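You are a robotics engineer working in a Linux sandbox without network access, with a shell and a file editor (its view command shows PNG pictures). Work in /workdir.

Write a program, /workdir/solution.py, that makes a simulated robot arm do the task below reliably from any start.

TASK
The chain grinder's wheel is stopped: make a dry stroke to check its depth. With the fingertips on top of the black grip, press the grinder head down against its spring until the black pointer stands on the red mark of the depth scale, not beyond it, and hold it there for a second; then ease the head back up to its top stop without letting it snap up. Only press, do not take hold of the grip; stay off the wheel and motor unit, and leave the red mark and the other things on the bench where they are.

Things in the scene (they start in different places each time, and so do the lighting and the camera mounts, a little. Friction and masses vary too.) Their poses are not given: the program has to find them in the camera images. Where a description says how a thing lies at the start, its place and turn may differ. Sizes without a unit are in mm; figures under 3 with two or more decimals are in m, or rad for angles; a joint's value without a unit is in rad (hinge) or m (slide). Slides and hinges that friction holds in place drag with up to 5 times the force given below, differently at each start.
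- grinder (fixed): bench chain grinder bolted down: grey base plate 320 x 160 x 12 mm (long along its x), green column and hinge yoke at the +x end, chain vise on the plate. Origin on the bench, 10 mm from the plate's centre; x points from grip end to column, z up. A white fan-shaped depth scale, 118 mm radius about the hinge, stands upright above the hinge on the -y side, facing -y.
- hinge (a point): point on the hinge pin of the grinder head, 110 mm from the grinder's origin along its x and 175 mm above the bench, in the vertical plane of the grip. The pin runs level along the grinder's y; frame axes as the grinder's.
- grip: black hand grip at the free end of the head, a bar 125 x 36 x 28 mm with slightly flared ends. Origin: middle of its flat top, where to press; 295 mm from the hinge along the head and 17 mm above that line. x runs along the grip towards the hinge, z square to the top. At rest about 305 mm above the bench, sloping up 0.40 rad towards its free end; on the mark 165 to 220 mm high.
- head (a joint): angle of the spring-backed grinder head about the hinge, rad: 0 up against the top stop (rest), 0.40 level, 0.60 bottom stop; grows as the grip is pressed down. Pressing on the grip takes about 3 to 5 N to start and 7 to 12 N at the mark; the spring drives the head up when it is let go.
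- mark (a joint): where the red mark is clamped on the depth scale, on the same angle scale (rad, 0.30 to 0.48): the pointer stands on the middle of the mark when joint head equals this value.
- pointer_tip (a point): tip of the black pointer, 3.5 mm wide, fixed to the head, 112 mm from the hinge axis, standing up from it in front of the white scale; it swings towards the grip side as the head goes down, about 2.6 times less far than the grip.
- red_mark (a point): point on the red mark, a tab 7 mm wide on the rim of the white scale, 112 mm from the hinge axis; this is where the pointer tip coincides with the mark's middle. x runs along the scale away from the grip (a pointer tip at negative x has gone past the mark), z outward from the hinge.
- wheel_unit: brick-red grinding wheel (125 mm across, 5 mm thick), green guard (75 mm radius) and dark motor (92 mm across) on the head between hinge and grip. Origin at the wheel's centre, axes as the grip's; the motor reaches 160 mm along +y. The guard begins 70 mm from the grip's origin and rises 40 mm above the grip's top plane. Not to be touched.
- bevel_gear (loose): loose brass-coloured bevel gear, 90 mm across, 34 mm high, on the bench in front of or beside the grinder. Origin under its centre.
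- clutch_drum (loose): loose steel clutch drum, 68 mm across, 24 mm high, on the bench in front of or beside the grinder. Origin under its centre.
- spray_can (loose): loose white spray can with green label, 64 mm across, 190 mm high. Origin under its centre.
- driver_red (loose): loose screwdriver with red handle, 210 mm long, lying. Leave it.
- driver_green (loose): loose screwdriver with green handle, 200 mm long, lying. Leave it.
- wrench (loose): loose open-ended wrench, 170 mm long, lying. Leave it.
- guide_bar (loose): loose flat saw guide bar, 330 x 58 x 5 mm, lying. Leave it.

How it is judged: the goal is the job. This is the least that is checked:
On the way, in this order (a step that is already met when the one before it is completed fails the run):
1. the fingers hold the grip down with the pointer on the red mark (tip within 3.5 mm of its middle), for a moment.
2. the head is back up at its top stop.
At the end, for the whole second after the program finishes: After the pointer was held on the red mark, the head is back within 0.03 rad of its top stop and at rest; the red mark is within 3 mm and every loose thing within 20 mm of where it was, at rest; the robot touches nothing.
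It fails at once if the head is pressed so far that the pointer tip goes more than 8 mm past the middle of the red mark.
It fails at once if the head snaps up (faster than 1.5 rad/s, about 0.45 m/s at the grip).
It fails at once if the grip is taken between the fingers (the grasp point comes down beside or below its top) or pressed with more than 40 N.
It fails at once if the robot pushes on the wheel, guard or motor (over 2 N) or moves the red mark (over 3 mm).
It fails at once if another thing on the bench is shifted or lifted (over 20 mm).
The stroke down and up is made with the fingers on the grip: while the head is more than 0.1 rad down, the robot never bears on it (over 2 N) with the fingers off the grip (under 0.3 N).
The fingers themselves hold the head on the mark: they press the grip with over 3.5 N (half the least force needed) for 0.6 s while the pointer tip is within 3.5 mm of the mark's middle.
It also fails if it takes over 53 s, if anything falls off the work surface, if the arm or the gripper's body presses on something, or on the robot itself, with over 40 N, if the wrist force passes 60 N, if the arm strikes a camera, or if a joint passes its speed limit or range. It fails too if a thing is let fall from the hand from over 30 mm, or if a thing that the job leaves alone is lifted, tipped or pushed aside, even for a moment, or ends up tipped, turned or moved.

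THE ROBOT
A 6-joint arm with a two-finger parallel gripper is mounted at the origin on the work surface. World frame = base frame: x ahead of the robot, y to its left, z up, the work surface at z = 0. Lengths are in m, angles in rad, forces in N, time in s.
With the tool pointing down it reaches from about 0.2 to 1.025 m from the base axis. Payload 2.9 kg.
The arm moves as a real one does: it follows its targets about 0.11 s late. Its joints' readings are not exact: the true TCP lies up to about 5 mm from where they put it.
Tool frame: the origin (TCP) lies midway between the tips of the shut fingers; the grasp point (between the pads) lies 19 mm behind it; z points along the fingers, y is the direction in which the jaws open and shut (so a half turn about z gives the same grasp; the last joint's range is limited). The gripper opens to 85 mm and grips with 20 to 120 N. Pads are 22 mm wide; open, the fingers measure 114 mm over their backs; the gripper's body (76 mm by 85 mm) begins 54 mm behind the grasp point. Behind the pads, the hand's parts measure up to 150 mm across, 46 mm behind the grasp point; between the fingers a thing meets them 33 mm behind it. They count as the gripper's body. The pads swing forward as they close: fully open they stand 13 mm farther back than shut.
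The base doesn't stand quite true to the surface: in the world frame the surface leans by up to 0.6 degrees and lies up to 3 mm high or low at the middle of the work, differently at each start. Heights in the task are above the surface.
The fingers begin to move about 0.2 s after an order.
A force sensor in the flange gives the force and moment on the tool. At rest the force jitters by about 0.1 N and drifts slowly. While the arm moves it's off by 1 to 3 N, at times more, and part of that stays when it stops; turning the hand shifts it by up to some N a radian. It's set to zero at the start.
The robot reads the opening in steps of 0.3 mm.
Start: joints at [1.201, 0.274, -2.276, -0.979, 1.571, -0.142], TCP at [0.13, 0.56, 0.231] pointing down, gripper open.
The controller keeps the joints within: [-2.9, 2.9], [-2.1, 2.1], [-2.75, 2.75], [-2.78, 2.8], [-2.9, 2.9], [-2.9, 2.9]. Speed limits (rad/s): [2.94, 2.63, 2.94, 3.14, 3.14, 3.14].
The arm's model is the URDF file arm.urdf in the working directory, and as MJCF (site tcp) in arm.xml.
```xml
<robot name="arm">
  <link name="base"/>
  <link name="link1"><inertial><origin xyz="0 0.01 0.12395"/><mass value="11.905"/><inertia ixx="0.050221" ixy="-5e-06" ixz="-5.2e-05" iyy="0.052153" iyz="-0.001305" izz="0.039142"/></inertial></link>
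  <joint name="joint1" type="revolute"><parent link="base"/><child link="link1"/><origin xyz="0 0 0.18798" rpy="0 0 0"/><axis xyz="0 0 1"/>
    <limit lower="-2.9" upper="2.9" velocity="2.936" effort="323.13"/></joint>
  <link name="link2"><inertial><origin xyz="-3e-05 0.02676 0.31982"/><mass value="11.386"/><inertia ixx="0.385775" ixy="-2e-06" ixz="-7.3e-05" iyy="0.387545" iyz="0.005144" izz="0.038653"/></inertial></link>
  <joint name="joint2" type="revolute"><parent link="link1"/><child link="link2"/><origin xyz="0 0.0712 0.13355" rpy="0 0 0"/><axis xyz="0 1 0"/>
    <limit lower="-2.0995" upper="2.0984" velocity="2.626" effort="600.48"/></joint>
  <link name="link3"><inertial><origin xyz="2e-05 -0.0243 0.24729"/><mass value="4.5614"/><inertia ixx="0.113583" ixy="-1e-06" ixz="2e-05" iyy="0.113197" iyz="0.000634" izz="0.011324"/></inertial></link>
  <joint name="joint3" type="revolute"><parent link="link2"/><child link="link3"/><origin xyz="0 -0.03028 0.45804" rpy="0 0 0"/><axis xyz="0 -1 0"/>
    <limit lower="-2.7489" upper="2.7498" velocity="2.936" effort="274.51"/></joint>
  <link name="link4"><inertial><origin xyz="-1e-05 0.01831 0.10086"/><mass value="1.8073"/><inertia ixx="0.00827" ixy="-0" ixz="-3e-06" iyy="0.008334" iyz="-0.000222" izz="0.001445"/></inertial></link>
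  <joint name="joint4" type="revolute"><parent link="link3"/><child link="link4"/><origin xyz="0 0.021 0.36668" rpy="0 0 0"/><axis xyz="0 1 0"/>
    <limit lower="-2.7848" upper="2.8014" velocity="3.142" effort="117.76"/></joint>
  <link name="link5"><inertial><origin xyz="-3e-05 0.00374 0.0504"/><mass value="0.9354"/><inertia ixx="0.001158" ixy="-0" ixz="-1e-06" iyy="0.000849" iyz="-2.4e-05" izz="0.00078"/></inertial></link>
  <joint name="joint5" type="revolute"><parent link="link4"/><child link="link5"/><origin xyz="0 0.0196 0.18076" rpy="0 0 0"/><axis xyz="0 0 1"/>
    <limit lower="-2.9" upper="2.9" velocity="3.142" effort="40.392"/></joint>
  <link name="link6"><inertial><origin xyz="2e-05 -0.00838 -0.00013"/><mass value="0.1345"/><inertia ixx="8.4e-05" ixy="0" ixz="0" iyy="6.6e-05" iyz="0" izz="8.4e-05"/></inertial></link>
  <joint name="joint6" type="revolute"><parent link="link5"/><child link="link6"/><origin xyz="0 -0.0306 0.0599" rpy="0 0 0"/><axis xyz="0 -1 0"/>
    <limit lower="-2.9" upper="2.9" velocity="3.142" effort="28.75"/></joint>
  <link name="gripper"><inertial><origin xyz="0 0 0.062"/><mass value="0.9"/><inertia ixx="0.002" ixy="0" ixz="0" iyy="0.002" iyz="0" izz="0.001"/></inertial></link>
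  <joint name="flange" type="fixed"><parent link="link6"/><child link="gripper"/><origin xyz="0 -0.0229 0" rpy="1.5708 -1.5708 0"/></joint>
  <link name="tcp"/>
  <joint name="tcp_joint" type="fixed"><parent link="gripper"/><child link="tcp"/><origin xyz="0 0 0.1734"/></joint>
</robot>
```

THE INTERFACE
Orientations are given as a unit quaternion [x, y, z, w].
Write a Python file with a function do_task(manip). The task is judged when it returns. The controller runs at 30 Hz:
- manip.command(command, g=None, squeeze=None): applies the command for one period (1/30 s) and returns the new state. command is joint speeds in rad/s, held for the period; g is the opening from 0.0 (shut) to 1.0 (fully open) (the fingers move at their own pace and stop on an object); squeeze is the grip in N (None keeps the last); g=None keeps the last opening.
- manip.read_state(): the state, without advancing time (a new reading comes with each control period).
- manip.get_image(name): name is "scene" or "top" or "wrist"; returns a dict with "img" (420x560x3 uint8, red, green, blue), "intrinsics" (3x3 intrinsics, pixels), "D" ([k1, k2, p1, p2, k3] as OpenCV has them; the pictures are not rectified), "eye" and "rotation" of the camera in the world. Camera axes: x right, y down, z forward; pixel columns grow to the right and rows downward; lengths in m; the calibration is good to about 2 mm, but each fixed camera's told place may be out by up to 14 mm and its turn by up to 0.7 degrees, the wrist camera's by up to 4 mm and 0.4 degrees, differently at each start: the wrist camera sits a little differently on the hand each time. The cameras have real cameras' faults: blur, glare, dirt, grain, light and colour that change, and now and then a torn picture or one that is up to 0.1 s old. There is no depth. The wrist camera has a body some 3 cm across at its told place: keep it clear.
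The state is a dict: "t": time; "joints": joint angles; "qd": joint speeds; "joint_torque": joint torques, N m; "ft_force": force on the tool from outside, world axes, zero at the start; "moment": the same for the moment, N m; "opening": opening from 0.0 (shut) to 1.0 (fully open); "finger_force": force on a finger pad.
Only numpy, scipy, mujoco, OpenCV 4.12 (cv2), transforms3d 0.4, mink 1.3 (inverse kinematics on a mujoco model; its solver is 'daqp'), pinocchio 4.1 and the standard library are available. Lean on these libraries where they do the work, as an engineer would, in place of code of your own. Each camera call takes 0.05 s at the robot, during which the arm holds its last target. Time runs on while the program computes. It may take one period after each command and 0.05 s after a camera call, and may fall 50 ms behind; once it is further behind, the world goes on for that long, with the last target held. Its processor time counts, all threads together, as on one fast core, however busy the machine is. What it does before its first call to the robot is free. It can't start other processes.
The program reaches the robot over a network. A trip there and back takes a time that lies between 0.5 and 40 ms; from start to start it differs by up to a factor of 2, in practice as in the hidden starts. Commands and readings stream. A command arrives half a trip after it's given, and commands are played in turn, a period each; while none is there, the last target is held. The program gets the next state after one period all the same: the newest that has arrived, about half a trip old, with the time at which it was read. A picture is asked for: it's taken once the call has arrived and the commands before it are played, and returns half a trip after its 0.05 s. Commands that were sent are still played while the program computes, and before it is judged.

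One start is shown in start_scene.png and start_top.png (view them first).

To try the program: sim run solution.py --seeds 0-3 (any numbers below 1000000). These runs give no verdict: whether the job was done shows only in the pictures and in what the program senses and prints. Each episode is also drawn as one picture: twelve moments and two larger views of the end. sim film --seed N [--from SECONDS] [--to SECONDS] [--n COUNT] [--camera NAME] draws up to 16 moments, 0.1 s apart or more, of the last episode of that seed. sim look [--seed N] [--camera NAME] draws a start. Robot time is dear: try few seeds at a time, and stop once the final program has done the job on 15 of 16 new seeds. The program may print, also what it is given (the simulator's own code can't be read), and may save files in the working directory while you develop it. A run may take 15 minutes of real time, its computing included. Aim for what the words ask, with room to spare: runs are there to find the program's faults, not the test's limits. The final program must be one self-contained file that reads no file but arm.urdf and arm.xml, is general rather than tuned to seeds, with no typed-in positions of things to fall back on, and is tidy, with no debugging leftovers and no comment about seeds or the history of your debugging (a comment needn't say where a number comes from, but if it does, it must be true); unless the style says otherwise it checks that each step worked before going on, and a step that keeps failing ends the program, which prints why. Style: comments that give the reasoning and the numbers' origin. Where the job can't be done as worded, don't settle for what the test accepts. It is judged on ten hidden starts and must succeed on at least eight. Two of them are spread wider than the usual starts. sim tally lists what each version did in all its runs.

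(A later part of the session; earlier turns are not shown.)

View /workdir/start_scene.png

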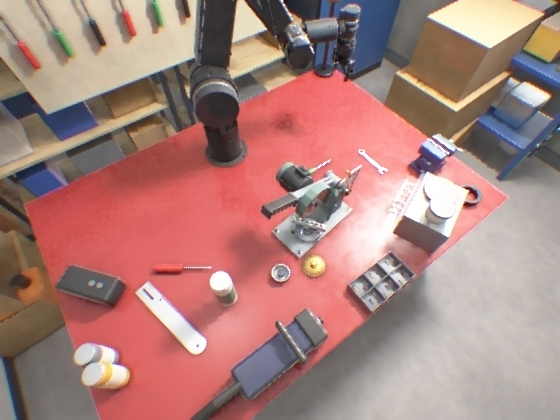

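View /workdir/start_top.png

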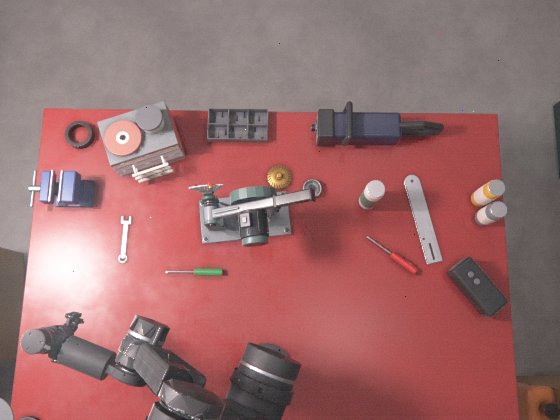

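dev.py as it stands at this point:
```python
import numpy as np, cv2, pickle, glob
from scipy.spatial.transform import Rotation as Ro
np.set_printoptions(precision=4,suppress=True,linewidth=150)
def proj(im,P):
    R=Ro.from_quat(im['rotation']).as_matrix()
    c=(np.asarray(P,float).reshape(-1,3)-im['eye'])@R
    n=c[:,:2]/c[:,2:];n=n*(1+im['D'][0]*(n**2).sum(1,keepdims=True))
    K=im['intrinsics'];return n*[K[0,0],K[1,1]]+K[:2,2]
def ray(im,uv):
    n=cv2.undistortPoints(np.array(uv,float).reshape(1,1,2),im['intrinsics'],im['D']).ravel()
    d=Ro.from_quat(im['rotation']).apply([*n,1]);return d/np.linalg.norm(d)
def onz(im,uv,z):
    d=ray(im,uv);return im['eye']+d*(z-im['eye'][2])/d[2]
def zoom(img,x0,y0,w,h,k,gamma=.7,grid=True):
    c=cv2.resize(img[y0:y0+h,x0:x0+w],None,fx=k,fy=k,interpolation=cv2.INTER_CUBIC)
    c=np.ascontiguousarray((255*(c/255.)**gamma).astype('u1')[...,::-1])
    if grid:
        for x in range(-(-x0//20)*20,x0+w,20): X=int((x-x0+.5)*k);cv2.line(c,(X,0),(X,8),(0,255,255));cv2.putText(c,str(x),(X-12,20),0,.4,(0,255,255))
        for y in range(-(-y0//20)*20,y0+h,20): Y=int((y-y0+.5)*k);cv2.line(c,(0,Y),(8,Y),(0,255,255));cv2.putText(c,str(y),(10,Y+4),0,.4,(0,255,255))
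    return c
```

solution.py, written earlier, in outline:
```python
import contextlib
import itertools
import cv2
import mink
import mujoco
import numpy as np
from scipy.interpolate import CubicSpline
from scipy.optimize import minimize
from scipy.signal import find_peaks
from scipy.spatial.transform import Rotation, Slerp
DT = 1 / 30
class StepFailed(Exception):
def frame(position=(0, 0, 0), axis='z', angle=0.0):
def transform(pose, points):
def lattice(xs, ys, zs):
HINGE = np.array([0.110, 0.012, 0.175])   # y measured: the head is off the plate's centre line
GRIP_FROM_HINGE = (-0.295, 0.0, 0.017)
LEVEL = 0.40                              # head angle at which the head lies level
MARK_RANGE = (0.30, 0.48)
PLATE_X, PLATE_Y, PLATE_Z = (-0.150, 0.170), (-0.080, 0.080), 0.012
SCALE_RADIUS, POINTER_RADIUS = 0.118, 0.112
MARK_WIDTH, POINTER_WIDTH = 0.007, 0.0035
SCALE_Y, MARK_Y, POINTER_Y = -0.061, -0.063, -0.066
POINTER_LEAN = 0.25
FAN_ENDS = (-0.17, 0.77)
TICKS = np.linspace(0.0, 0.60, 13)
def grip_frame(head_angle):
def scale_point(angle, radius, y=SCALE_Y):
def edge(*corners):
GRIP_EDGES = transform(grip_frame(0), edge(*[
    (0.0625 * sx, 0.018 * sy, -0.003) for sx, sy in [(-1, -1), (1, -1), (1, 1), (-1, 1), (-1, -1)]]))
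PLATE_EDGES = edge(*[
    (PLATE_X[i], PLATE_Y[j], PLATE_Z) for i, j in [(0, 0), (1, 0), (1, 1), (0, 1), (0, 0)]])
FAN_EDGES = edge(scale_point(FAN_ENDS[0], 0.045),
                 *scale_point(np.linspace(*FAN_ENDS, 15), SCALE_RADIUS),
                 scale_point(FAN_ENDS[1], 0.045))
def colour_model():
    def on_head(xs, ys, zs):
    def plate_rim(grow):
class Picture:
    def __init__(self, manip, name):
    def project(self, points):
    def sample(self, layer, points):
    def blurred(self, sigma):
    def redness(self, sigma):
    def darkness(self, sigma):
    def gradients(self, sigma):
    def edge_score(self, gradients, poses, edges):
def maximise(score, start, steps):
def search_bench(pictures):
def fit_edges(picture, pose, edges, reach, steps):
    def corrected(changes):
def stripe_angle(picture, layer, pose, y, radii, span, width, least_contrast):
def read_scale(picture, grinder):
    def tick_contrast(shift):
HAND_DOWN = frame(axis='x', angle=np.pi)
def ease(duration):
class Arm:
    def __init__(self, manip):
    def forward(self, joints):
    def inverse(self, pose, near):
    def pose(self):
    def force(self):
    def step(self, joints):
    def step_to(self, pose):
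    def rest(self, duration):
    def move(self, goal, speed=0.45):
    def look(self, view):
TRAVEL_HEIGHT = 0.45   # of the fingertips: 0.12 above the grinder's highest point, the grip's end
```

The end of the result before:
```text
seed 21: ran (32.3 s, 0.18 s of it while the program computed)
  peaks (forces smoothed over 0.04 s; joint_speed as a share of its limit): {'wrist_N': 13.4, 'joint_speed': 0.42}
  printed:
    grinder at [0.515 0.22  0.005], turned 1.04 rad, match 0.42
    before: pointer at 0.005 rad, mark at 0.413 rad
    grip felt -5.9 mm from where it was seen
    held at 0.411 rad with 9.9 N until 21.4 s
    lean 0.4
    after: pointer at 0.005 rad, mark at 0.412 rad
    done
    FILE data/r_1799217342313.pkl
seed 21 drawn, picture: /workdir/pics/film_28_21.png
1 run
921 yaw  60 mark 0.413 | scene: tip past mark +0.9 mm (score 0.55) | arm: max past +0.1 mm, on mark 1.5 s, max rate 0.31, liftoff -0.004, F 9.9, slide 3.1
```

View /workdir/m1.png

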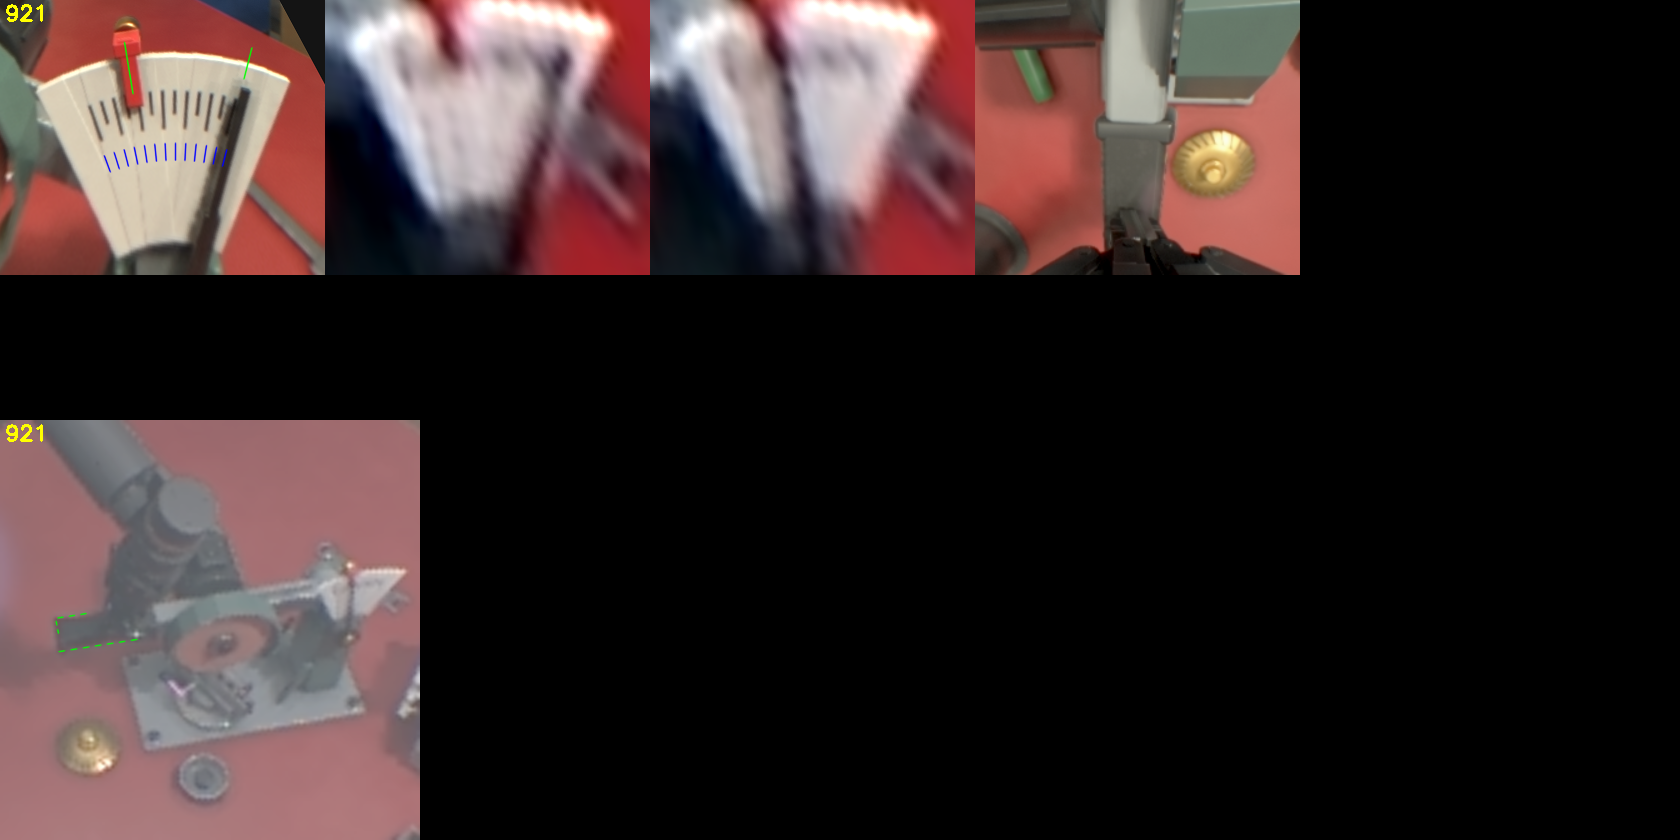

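```bash
cd /workdir; md5sum solution.py; : > final.txt; for r in 500-503 504-507 508-511 512-515; do sim run solution.py --seeds $r | tee -a final.txt | grep -v -E "drawn|printed"; if grep -q -E "stopped|Traceback|rror" final.txt; then break; fi; done
```

```text
49c0d7bb1069915bfe7793add2693227  solution.py
seed 500: ran (31.02 s, 0.25 s of it while the program computed)
  peaks (forces smoothed over 0.04 s; joint_speed as a share of its limit): {'wrist_N': 12.91, 'joint_speed': 0.44}
    grinder at [ 0.565  0.118 -0.   ], turned 1.27 rad, match 0.37
    before: pointer at 0.008 rad, mark at 0.382 rad
    grip felt -1.8 mm from where it was seen
    held at 0.380 rad with 9.3 N until 20.7 s
    after: pointer at 0.007 rad, mark at 0.382 rad
    done
seed 501: ran (32.7 s, 0.17 s of it while the program computed)
  peaks (forces smoothed over 0.04 s; joint_speed as a share of its limit): {'wrist_N': 15.59, 'joint_speed': 0.43}
    grinder at [0.559 0.028 0.003], turned 1.37 rad, match 0.42
    before: pointer at 0.003 rad, mark at 0.450 rad
    grip felt -5.9 mm from where it was seen
    held at 0.448 rad with 10.3 N until 21.8 s
    after: pointer at 0.005 rad, mark at 0.449 rad
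    done
seed 502: ran (30.44 s, 0.17 s of it while the program computed)
  peaks (forces smoothed over 0.04 s; joint_speed as a share of its limit): {'wrist_N': 12.51, 'joint_speed': 0.45}
    grinder at [ 0.522  0.13  -0.   ], turned 1.31 rad, match 0.41
    before: pointer at 0.006 rad, mark at 0.388 rad
    grip felt -1.2 mm from where it was seen
    held at 0.386 rad with 9.2 N until 20.3 s
    after: pointer at 0.008 rad, mark at 0.389 rad
    done
seed 503: ran (35.62 s, 0.22 s of it while the program computed)
  peaks (forces smoothed over 0.04 s; joint_speed as a share of its limit): {'wrist_N': 13.12, 'joint_speed': 0.43}
    grinder at [ 0.563 -0.042  0.004], turned 1.34 rad, match 0.42
    view of the scale passed over: scale not made out (outline 0.44, ticks 0.36)
    before: pointer at 0.001 rad, mark at 0.461 rad
    grip felt -4.2 mm from where it was seen
    held at 0.459 rad with 10.2 N until 23.4 s
    view of the scale passed over: scale not made out (outline 0.44, ticks 0.36)
    after: pointer at 0.001 rad, mark at 0.461 rad
    done
4 run
seed 504: ran (34.1 s, 0.17 s of it while the program computed)
  peaks (forces smoothed over 0.04 s; joint_speed as a share of its limit): {'wrist_N': 15.09, 'joint_speed': 0.42}
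    grinder at [0.605 0.05  0.004], turned 1.52 rad, match 0.37
    before: pointer at 0.004 rad, mark at 0.460 rad
    grip felt -4.8 mm from where it was seen
    held at 0.458 rad with 10.8 N until 22.9 s
    after: pointer at 0.005 rad, mark at 0.460 rad
    done
seed 505: ran (31.7 s, 0.23 s of it while the program computed)
  peaks (forces smoothed over 0.04 s; joint_speed as a share of its limit): {'wrist_N': 13.51, 'joint_speed': 0.44}
    grinder at [0.492 0.176 0.004], turned 1.69 rad, match 0.39
    before: pointer at 0.008 rad, mark at 0.434 rad
    grip felt -5.5 mm from where it was seen
    held at 0.432 rad with 10.7 N until 21.0 s
    after: pointer at 0.003 rad, mark at 0.437 rad
    done
seed 506: ran (31.58 s, 0.28 s of it while the program computed)
  peaks (forces smoothed over 0.04 s; joint_speed as a share of its limit): {'wrist_N': 13.68, 'joint_speed': 0.44}
    grinder at [0.568 0.004 0.006], turned 1.21 rad, match 0.32
    before: pointer at 0.004 rad, mark at 0.398 rad
    grip felt -1.8 mm from where it was seen
    held at 0.396 rad with 9.5 N until 21.1 s
    after: pointer at 0.004 rad, mark at 0.397 rad
    done
seed 507: ran (30.15 s, 0.18 s of it while the program computed)
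  peaks (forces smoothed over 0.04 s; joint_speed as a share of its limit): {'wrist_N': 11.65, 'joint_speed': 0.44}
    grinder at [0.47  0.015 0.002], turned 1.35 rad, match 0.50
    before: pointer at 0.004 rad, mark at 0.338 rad
    grip felt -3.6 mm from where it was seen
    held at 0.336 rad with 8.5 N until 20.4 s
    after: pointer at 0.003 rad, mark at 0.337 rad
    done
4 run
seed 508: ran (31.24 s, 0.28 s of it while the program computed)
  peaks (forces smoothed over 0.04 s; joint_speed as a share of its limit): {'wrist_N': 13.46, 'joint_speed': 0.45}
    grinder at [ 0.576 -0.052 -0.001], turned 1.11 rad, match 0.40
    before: pointer at 0.005 rad, mark at 0.358 rad
    grip felt -2.9 mm from where it was seen
    held at 0.356 rad with 9.2 N until 21.0 s
    after: pointer at 0.006 rad, mark at 0.359 rad
    done
seed 509: ran (31.72 s, 0.23 s of it while the program computed)
  peaks (forces smoothed over 0.04 s; joint_speed as a share of its limit): {'wrist_N': 15.53, 'joint_speed': 0.44}
    grinder at [0.553 0.134 0.003], turned 1.44 rad, match 0.44
    before: pointer at 0.003 rad, mark at 0.467 rad
    grip felt +2.2 mm from where it was seen
    held at 0.465 rad with 10.9 N until 20.8 s
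    after: pointer at 0.003 rad, mark at 0.468 rad
    done
seed 510: ran (34.41 s, 0.21 s of it while the program computed)
  peaks (forces smoothed over 0.04 s; joint_speed as a share of its limit): {'wrist_N': 11.74, 'joint_speed': 0.44}
    grinder at [0.494 0.136 0.002], turned 1.29 rad, match 0.40
    view of the scale passed over: no pointer near the start of the scale
    view of the scale passed over: scale not made out (outline 0.60, ticks 0.13)
    before: pointer at -0.001 rad, mark at 0.299 rad
    grip felt -3.6 mm from where it was seen
    held at 0.297 rad with 8.1 N until 22.3 s
    view of the scale passed over: no pointer near the start of the scale
    view of the scale passed over: scale not made out (outline 0.60, ticks 0.13)
    after: pointer at -0.001 rad, mark at 0.299 rad
    done
seed 511: ran (31.73 s, 0.23 s of it while the program computed)
  peaks (forces smoothed over 0.04 s; joint_speed as a share of its limit): {'wrist_N': 12.66, 'joint_speed': 0.42}
    grinder at [0.531 0.008 0.001], turned 1.62 rad, match 0.44
    before: pointer at 0.001 rad, mark at 0.408 rad
    grip felt -1.6 mm from where it was seen
    held at 0.406 rad with 9.5 N until 21.1 s
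    after: pointer at 0.000 rad, mark at 0.407 rad
    done
4 run
seed 512: ran (29.93 s, 0.17 s of it while the program computed)
  peaks (forces smoothed over 0.04 s; joint_speed as a share of its limit): {'wrist_N': 11.35, 'joint_speed': 0.45}
    grinder at [0.569 0.074 0.007], turned 1.16 rad, match 0.40
    before: pointer at 0.007 rad, mark at 0.333 rad
    grip felt +1.5 mm from where it was seen
    held at 0.331 rad with 8.9 N until 20.0 s
    after: pointer at 0.006 rad, mark at 0.333 rad
    done
seed 513: ran (29.81 s, 0.17 s of it while the program computed)
  peaks (forces smoothed over 0.04 s; joint_speed as a share of its limit): {'wrist_N': 13.06, 'joint_speed': 0.44}
    grinder at [0.565 0.139 0.005], turned 1.28 rad, match 0.40
    before: pointer at 0.001 rad, mark at 0.330 rad
    grip felt +0.9 mm from where it was seen
    held at 0.328 rad with 8.3 N until 19.9 s
    after: pointer at 0.002 rad, mark at 0.331 rad
    done
seed 514: ran (31.42 s, 0.28 s of it while the program computed)
  peaks (forces smoothed over 0.04 s; joint_speed as a share of its limit): {'wrist_N': 16.2, 'joint_speed': 0.42}
    grinder at [0.515 0.233 0.004], turned 1.27 rad, match 0.40
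    before: pointer at 0.010 rad, mark at 0.435 rad
    grip felt -4.8 mm from where it was seen
    held at 0.433 rad with 12.2 N until 20.9 s
    after: pointer at 0.010 rad, mark at 0.435 rad
    done
seed 515: ran (32.94 s, 0.17 s of it while the program computed)
  peaks (forces smoothed over 0.04 s; joint_speed as a share of its limit): {'wrist_N': 15.57, 'joint_speed': 0.42}
    grinder at [0.574 0.114 0.002], turned 1.65 rad, match 0.41
    before: pointer at 0.012 rad, mark at 0.430 rad
    grip felt -6.6 mm from where it was seen
    held at 0.428 rad with 10.3 N until 22.1 s
    after: pointer at 0.010 rad, mark at 0.431 rad
    done
4 run
```

```bash
cd /workdir; cat > fin.py <<'E'
import re,subprocess
from dev import *
import solution as S
txt=open('final.txt').read();cam=pickle.load(open('data/s3.pkl','rb'))['im'][4]
def film(s,t,c): return cv2.imread(subprocess.run(f'sim film --seed {s} --from {t} --to {t+.1} --n 1 --camera {c}',shell=True,capture_output=True,text=True).stdout.split()[-1])[:450,:600]
T=[];D=[]
for m in re.finditer(r'seed (\d+): ran \(([\d.]+) s.*?grinder at \[(.*?)\], turned ([\d.]+).*?until ([\d.]+) s',txt,re.S):
    s=m[1];g=S.frame([float(x) for x in m[3].split()],'z',float(m[4]))
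    im=film(s,float(m[5])-.6,'scene');cv2.imwrite(f'data/h{s}.png',im);u,v=(proj(cam,S.transform(g,[.1,-.06,.24]))[0]*600/560).astype(int)
    c=cv2.resize(im[v-38:v+38,u-38:u+38],None,fx=6,fy=6,interpolation=cv2.INTER_CUBIC);cv2.putText(c,s,(5,25),0,.8,(0,255,255),2);T.append(c)
    a,b=film(s,0,'scene'),film(s,float(m[2])-.3,'scene');d=np.clip(cv2.absdiff(a,b).astype(int)*2,0,255).astype('u1')[100:420,80:520].copy();cv2.putText(d,s,(5,25),0,.8,(0,255,255),2);D.append(d)
for n,L in(('m1',T),('m2',D)): cv2.imwrite(n+'.png',np.vstack([np.hstack(L[i:i+4]) for i in range(0,16,4)]))
E
python3 fin.py; sim tally | tail -15
```

View /workdir/m1.png

View /workdir/m2.png

```text
version 1, probe0.py: 2 runs, on seeds 1-2; peak wrist force 0 N, highest fall 0 mm, largest shift of a thing to be left alone 0 mm
version 2, probe1.py: 1 runs, on seeds 1; peak wrist force 3 N, highest fall 0 mm, largest shift of a thing to be left alone 0 mm
version 3, probe2.py: 10 runs, on seeds 3-12; peak wrist force 0 N, highest fall 0 mm, largest shift of a thing to be left alone 0 mm
version 4, rec.py: 2 runs, on seeds 1-2; peak wrist force 13 N, highest fall 0 mm, largest shift of a thing to be left alone 0 mm
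version 5, rec.py: 4 runs, on seeds 2-5; peak wrist force 15 N, highest fall 0 mm, largest shift of a thing to be left alone 0 mm
version 6, rec.py: 4 runs, on seeds 8-11; peak wrist force 16 N, highest fall 0 mm, largest shift of a thing to be left alone 0 mm
version 7, rec.py: 4 runs, on seeds 21-22,28,31; peak wrist force 14 N, highest fall 0 mm, largest shift of a thing to be left alone 0 mm
version 8, rec.py: 1 runs, on seeds 21; peak wrist force 13 N, highest fall 0 mm, largest shift of a thing to be left alone 0 mm
version 9, solution.py as it stands: 16 runs, on seeds 500-515; peak wrist force 16 N, highest fall 0 mm, largest shift of a thing to be left alone 0 mm
```

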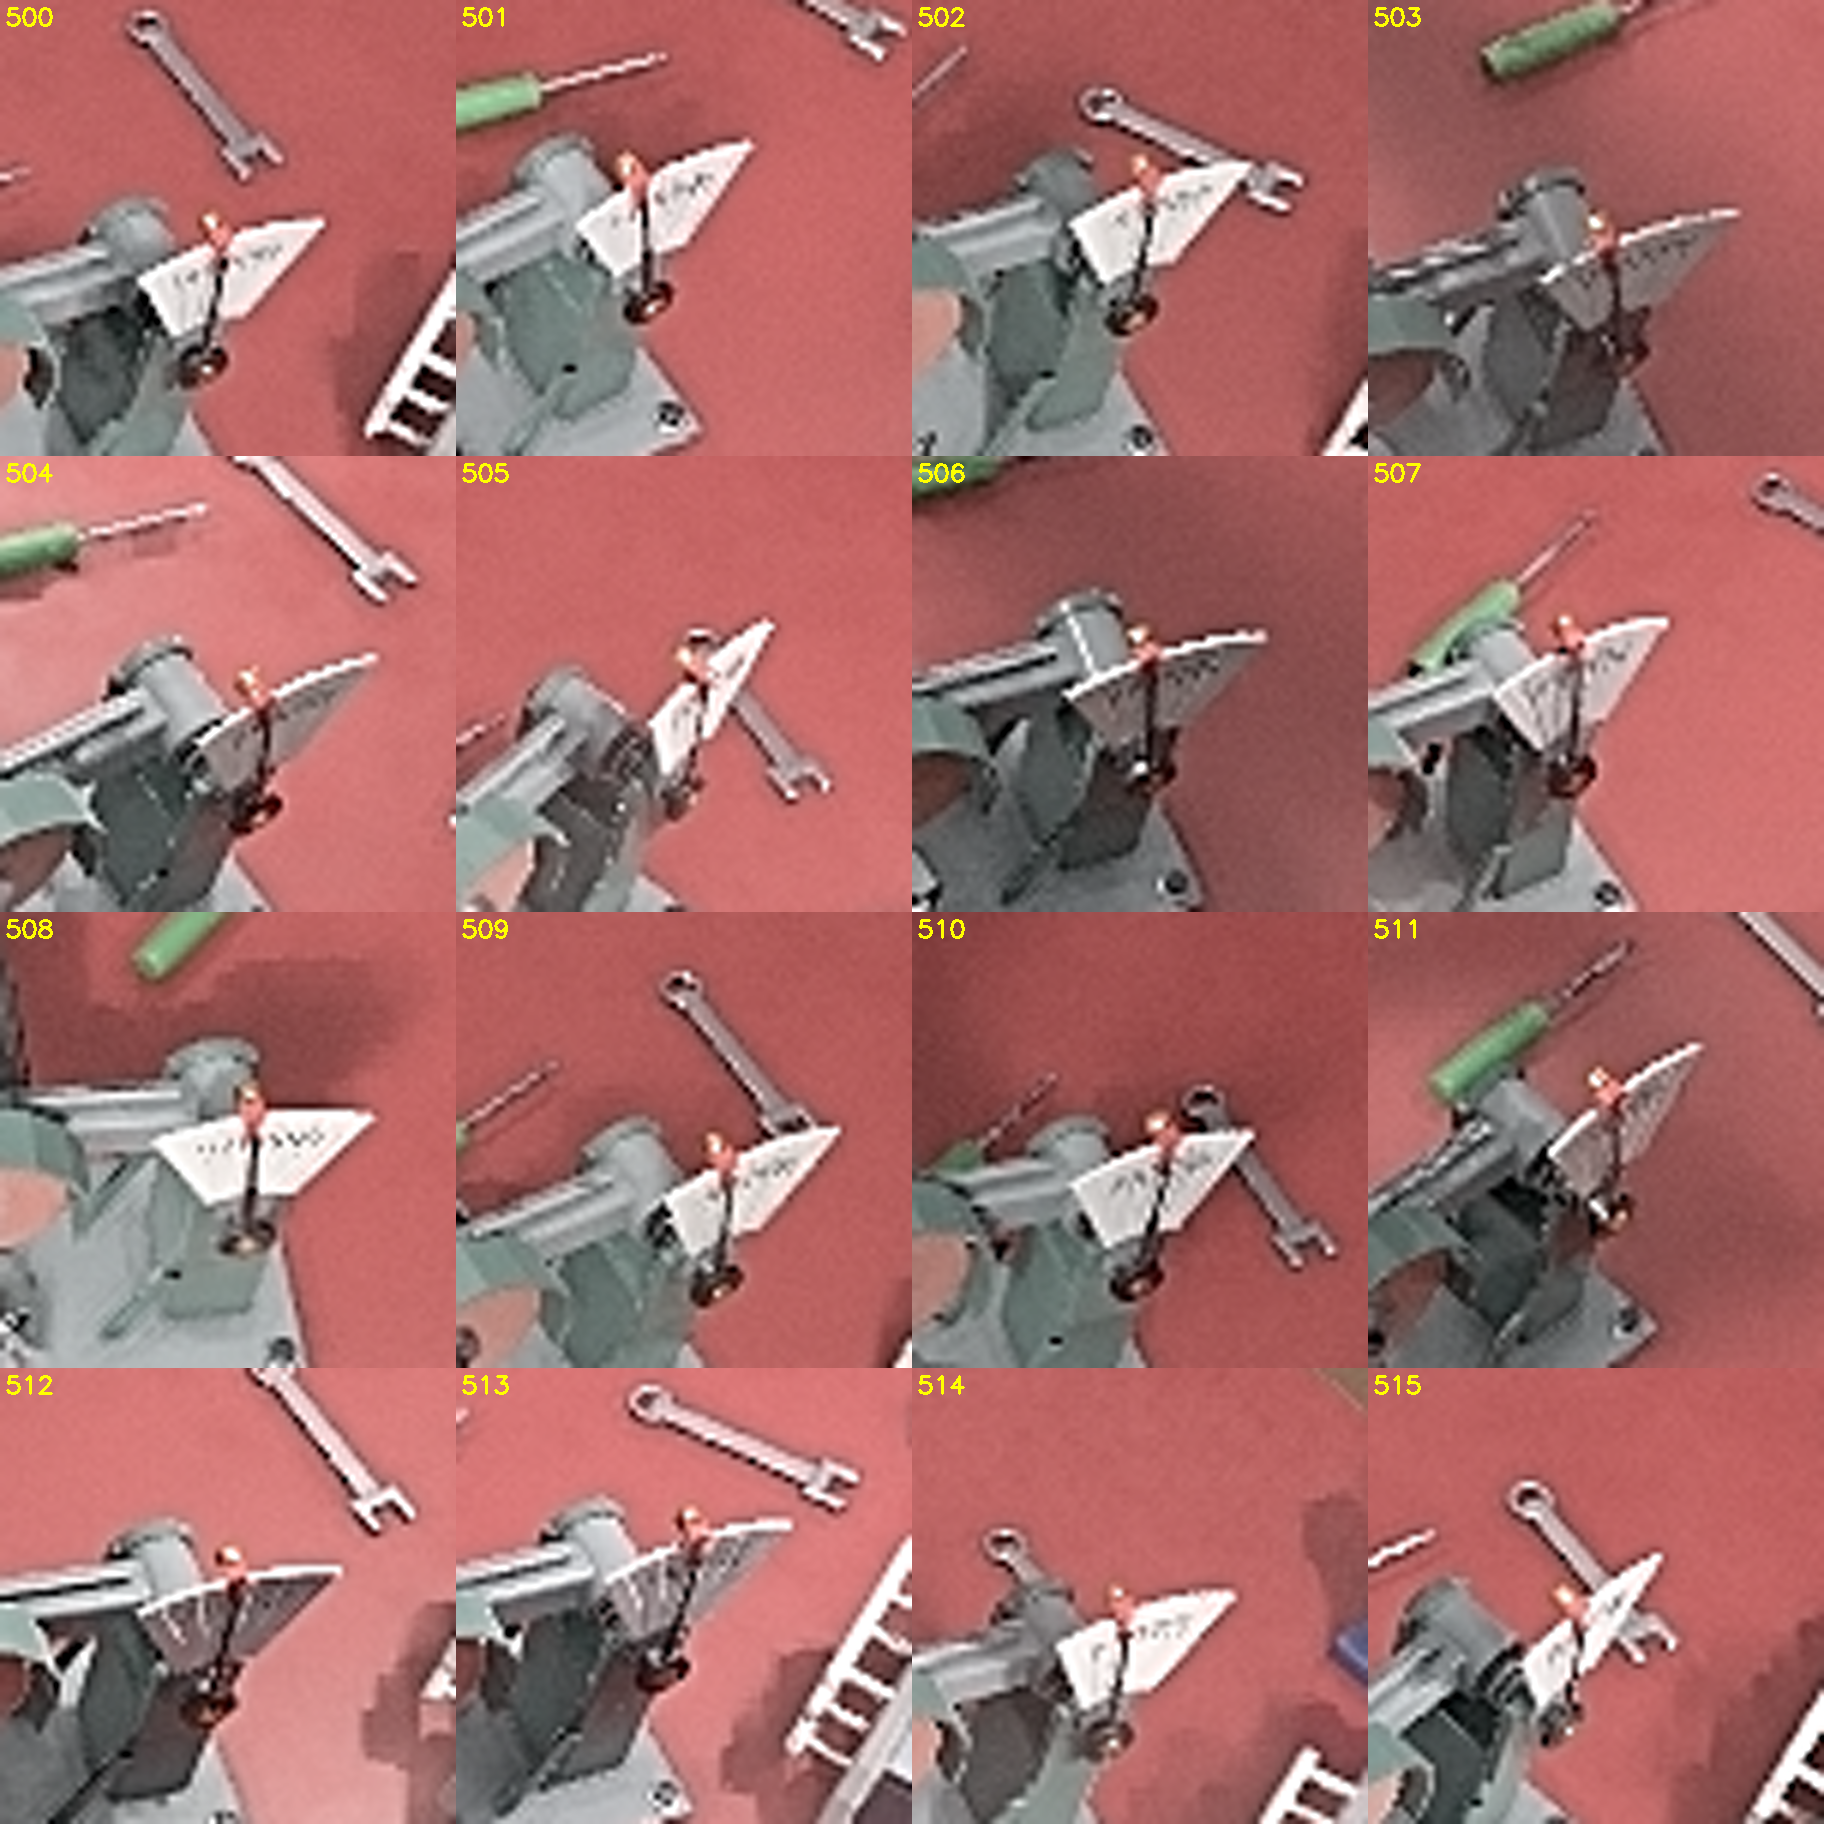

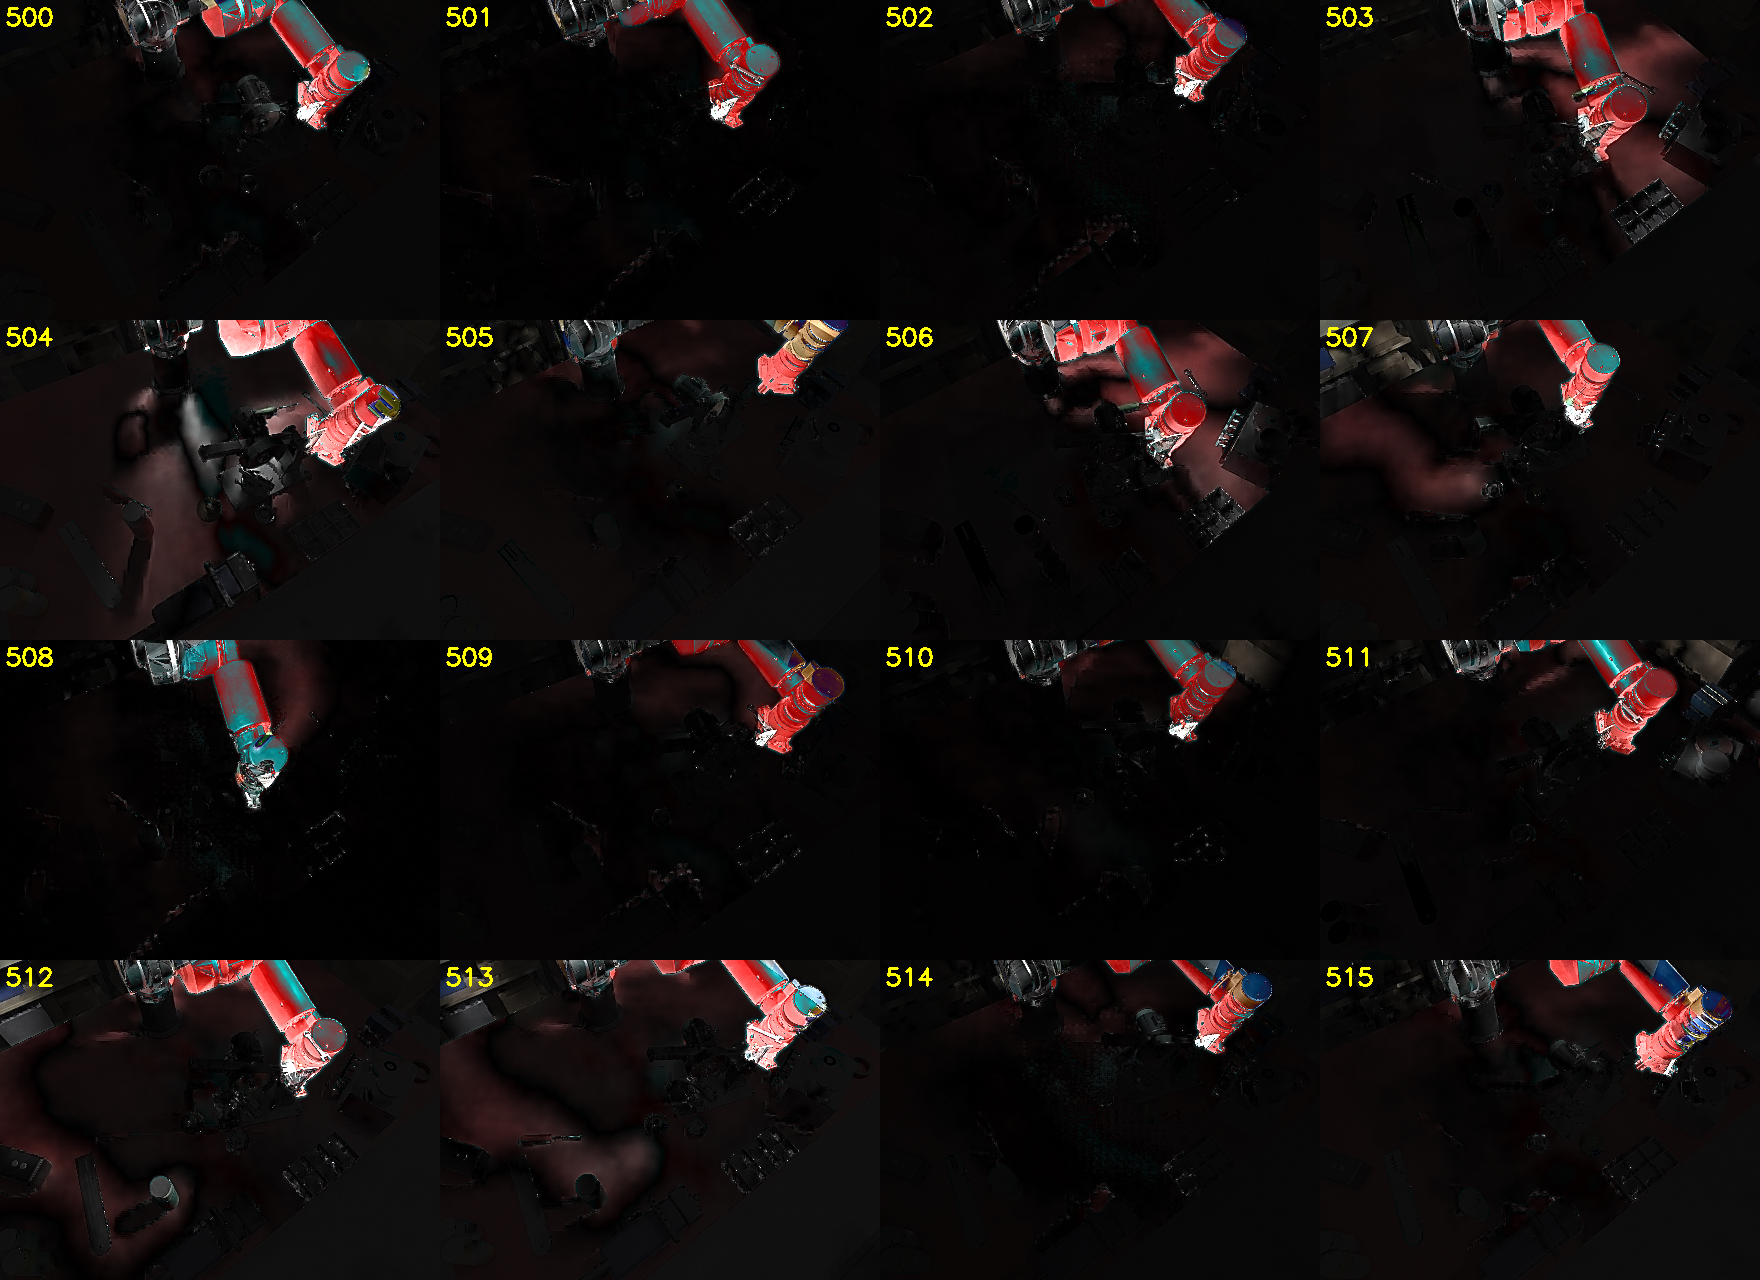

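```bash
cd /workdir; md5sum solution.py; grep -n -i -E "seed|debug|pickle|imwrite|open\(" solution.py; sim tally | tail -1
```

```text
49c0d7bb1069915bfe7793add2693227  solution.py
version 9, solution.py as it stands: 16 runs, on seeds 500-515; peak wrist force 16 N, highest fall 0 mm, largest shift of a thing to be left alone 0 mm
```

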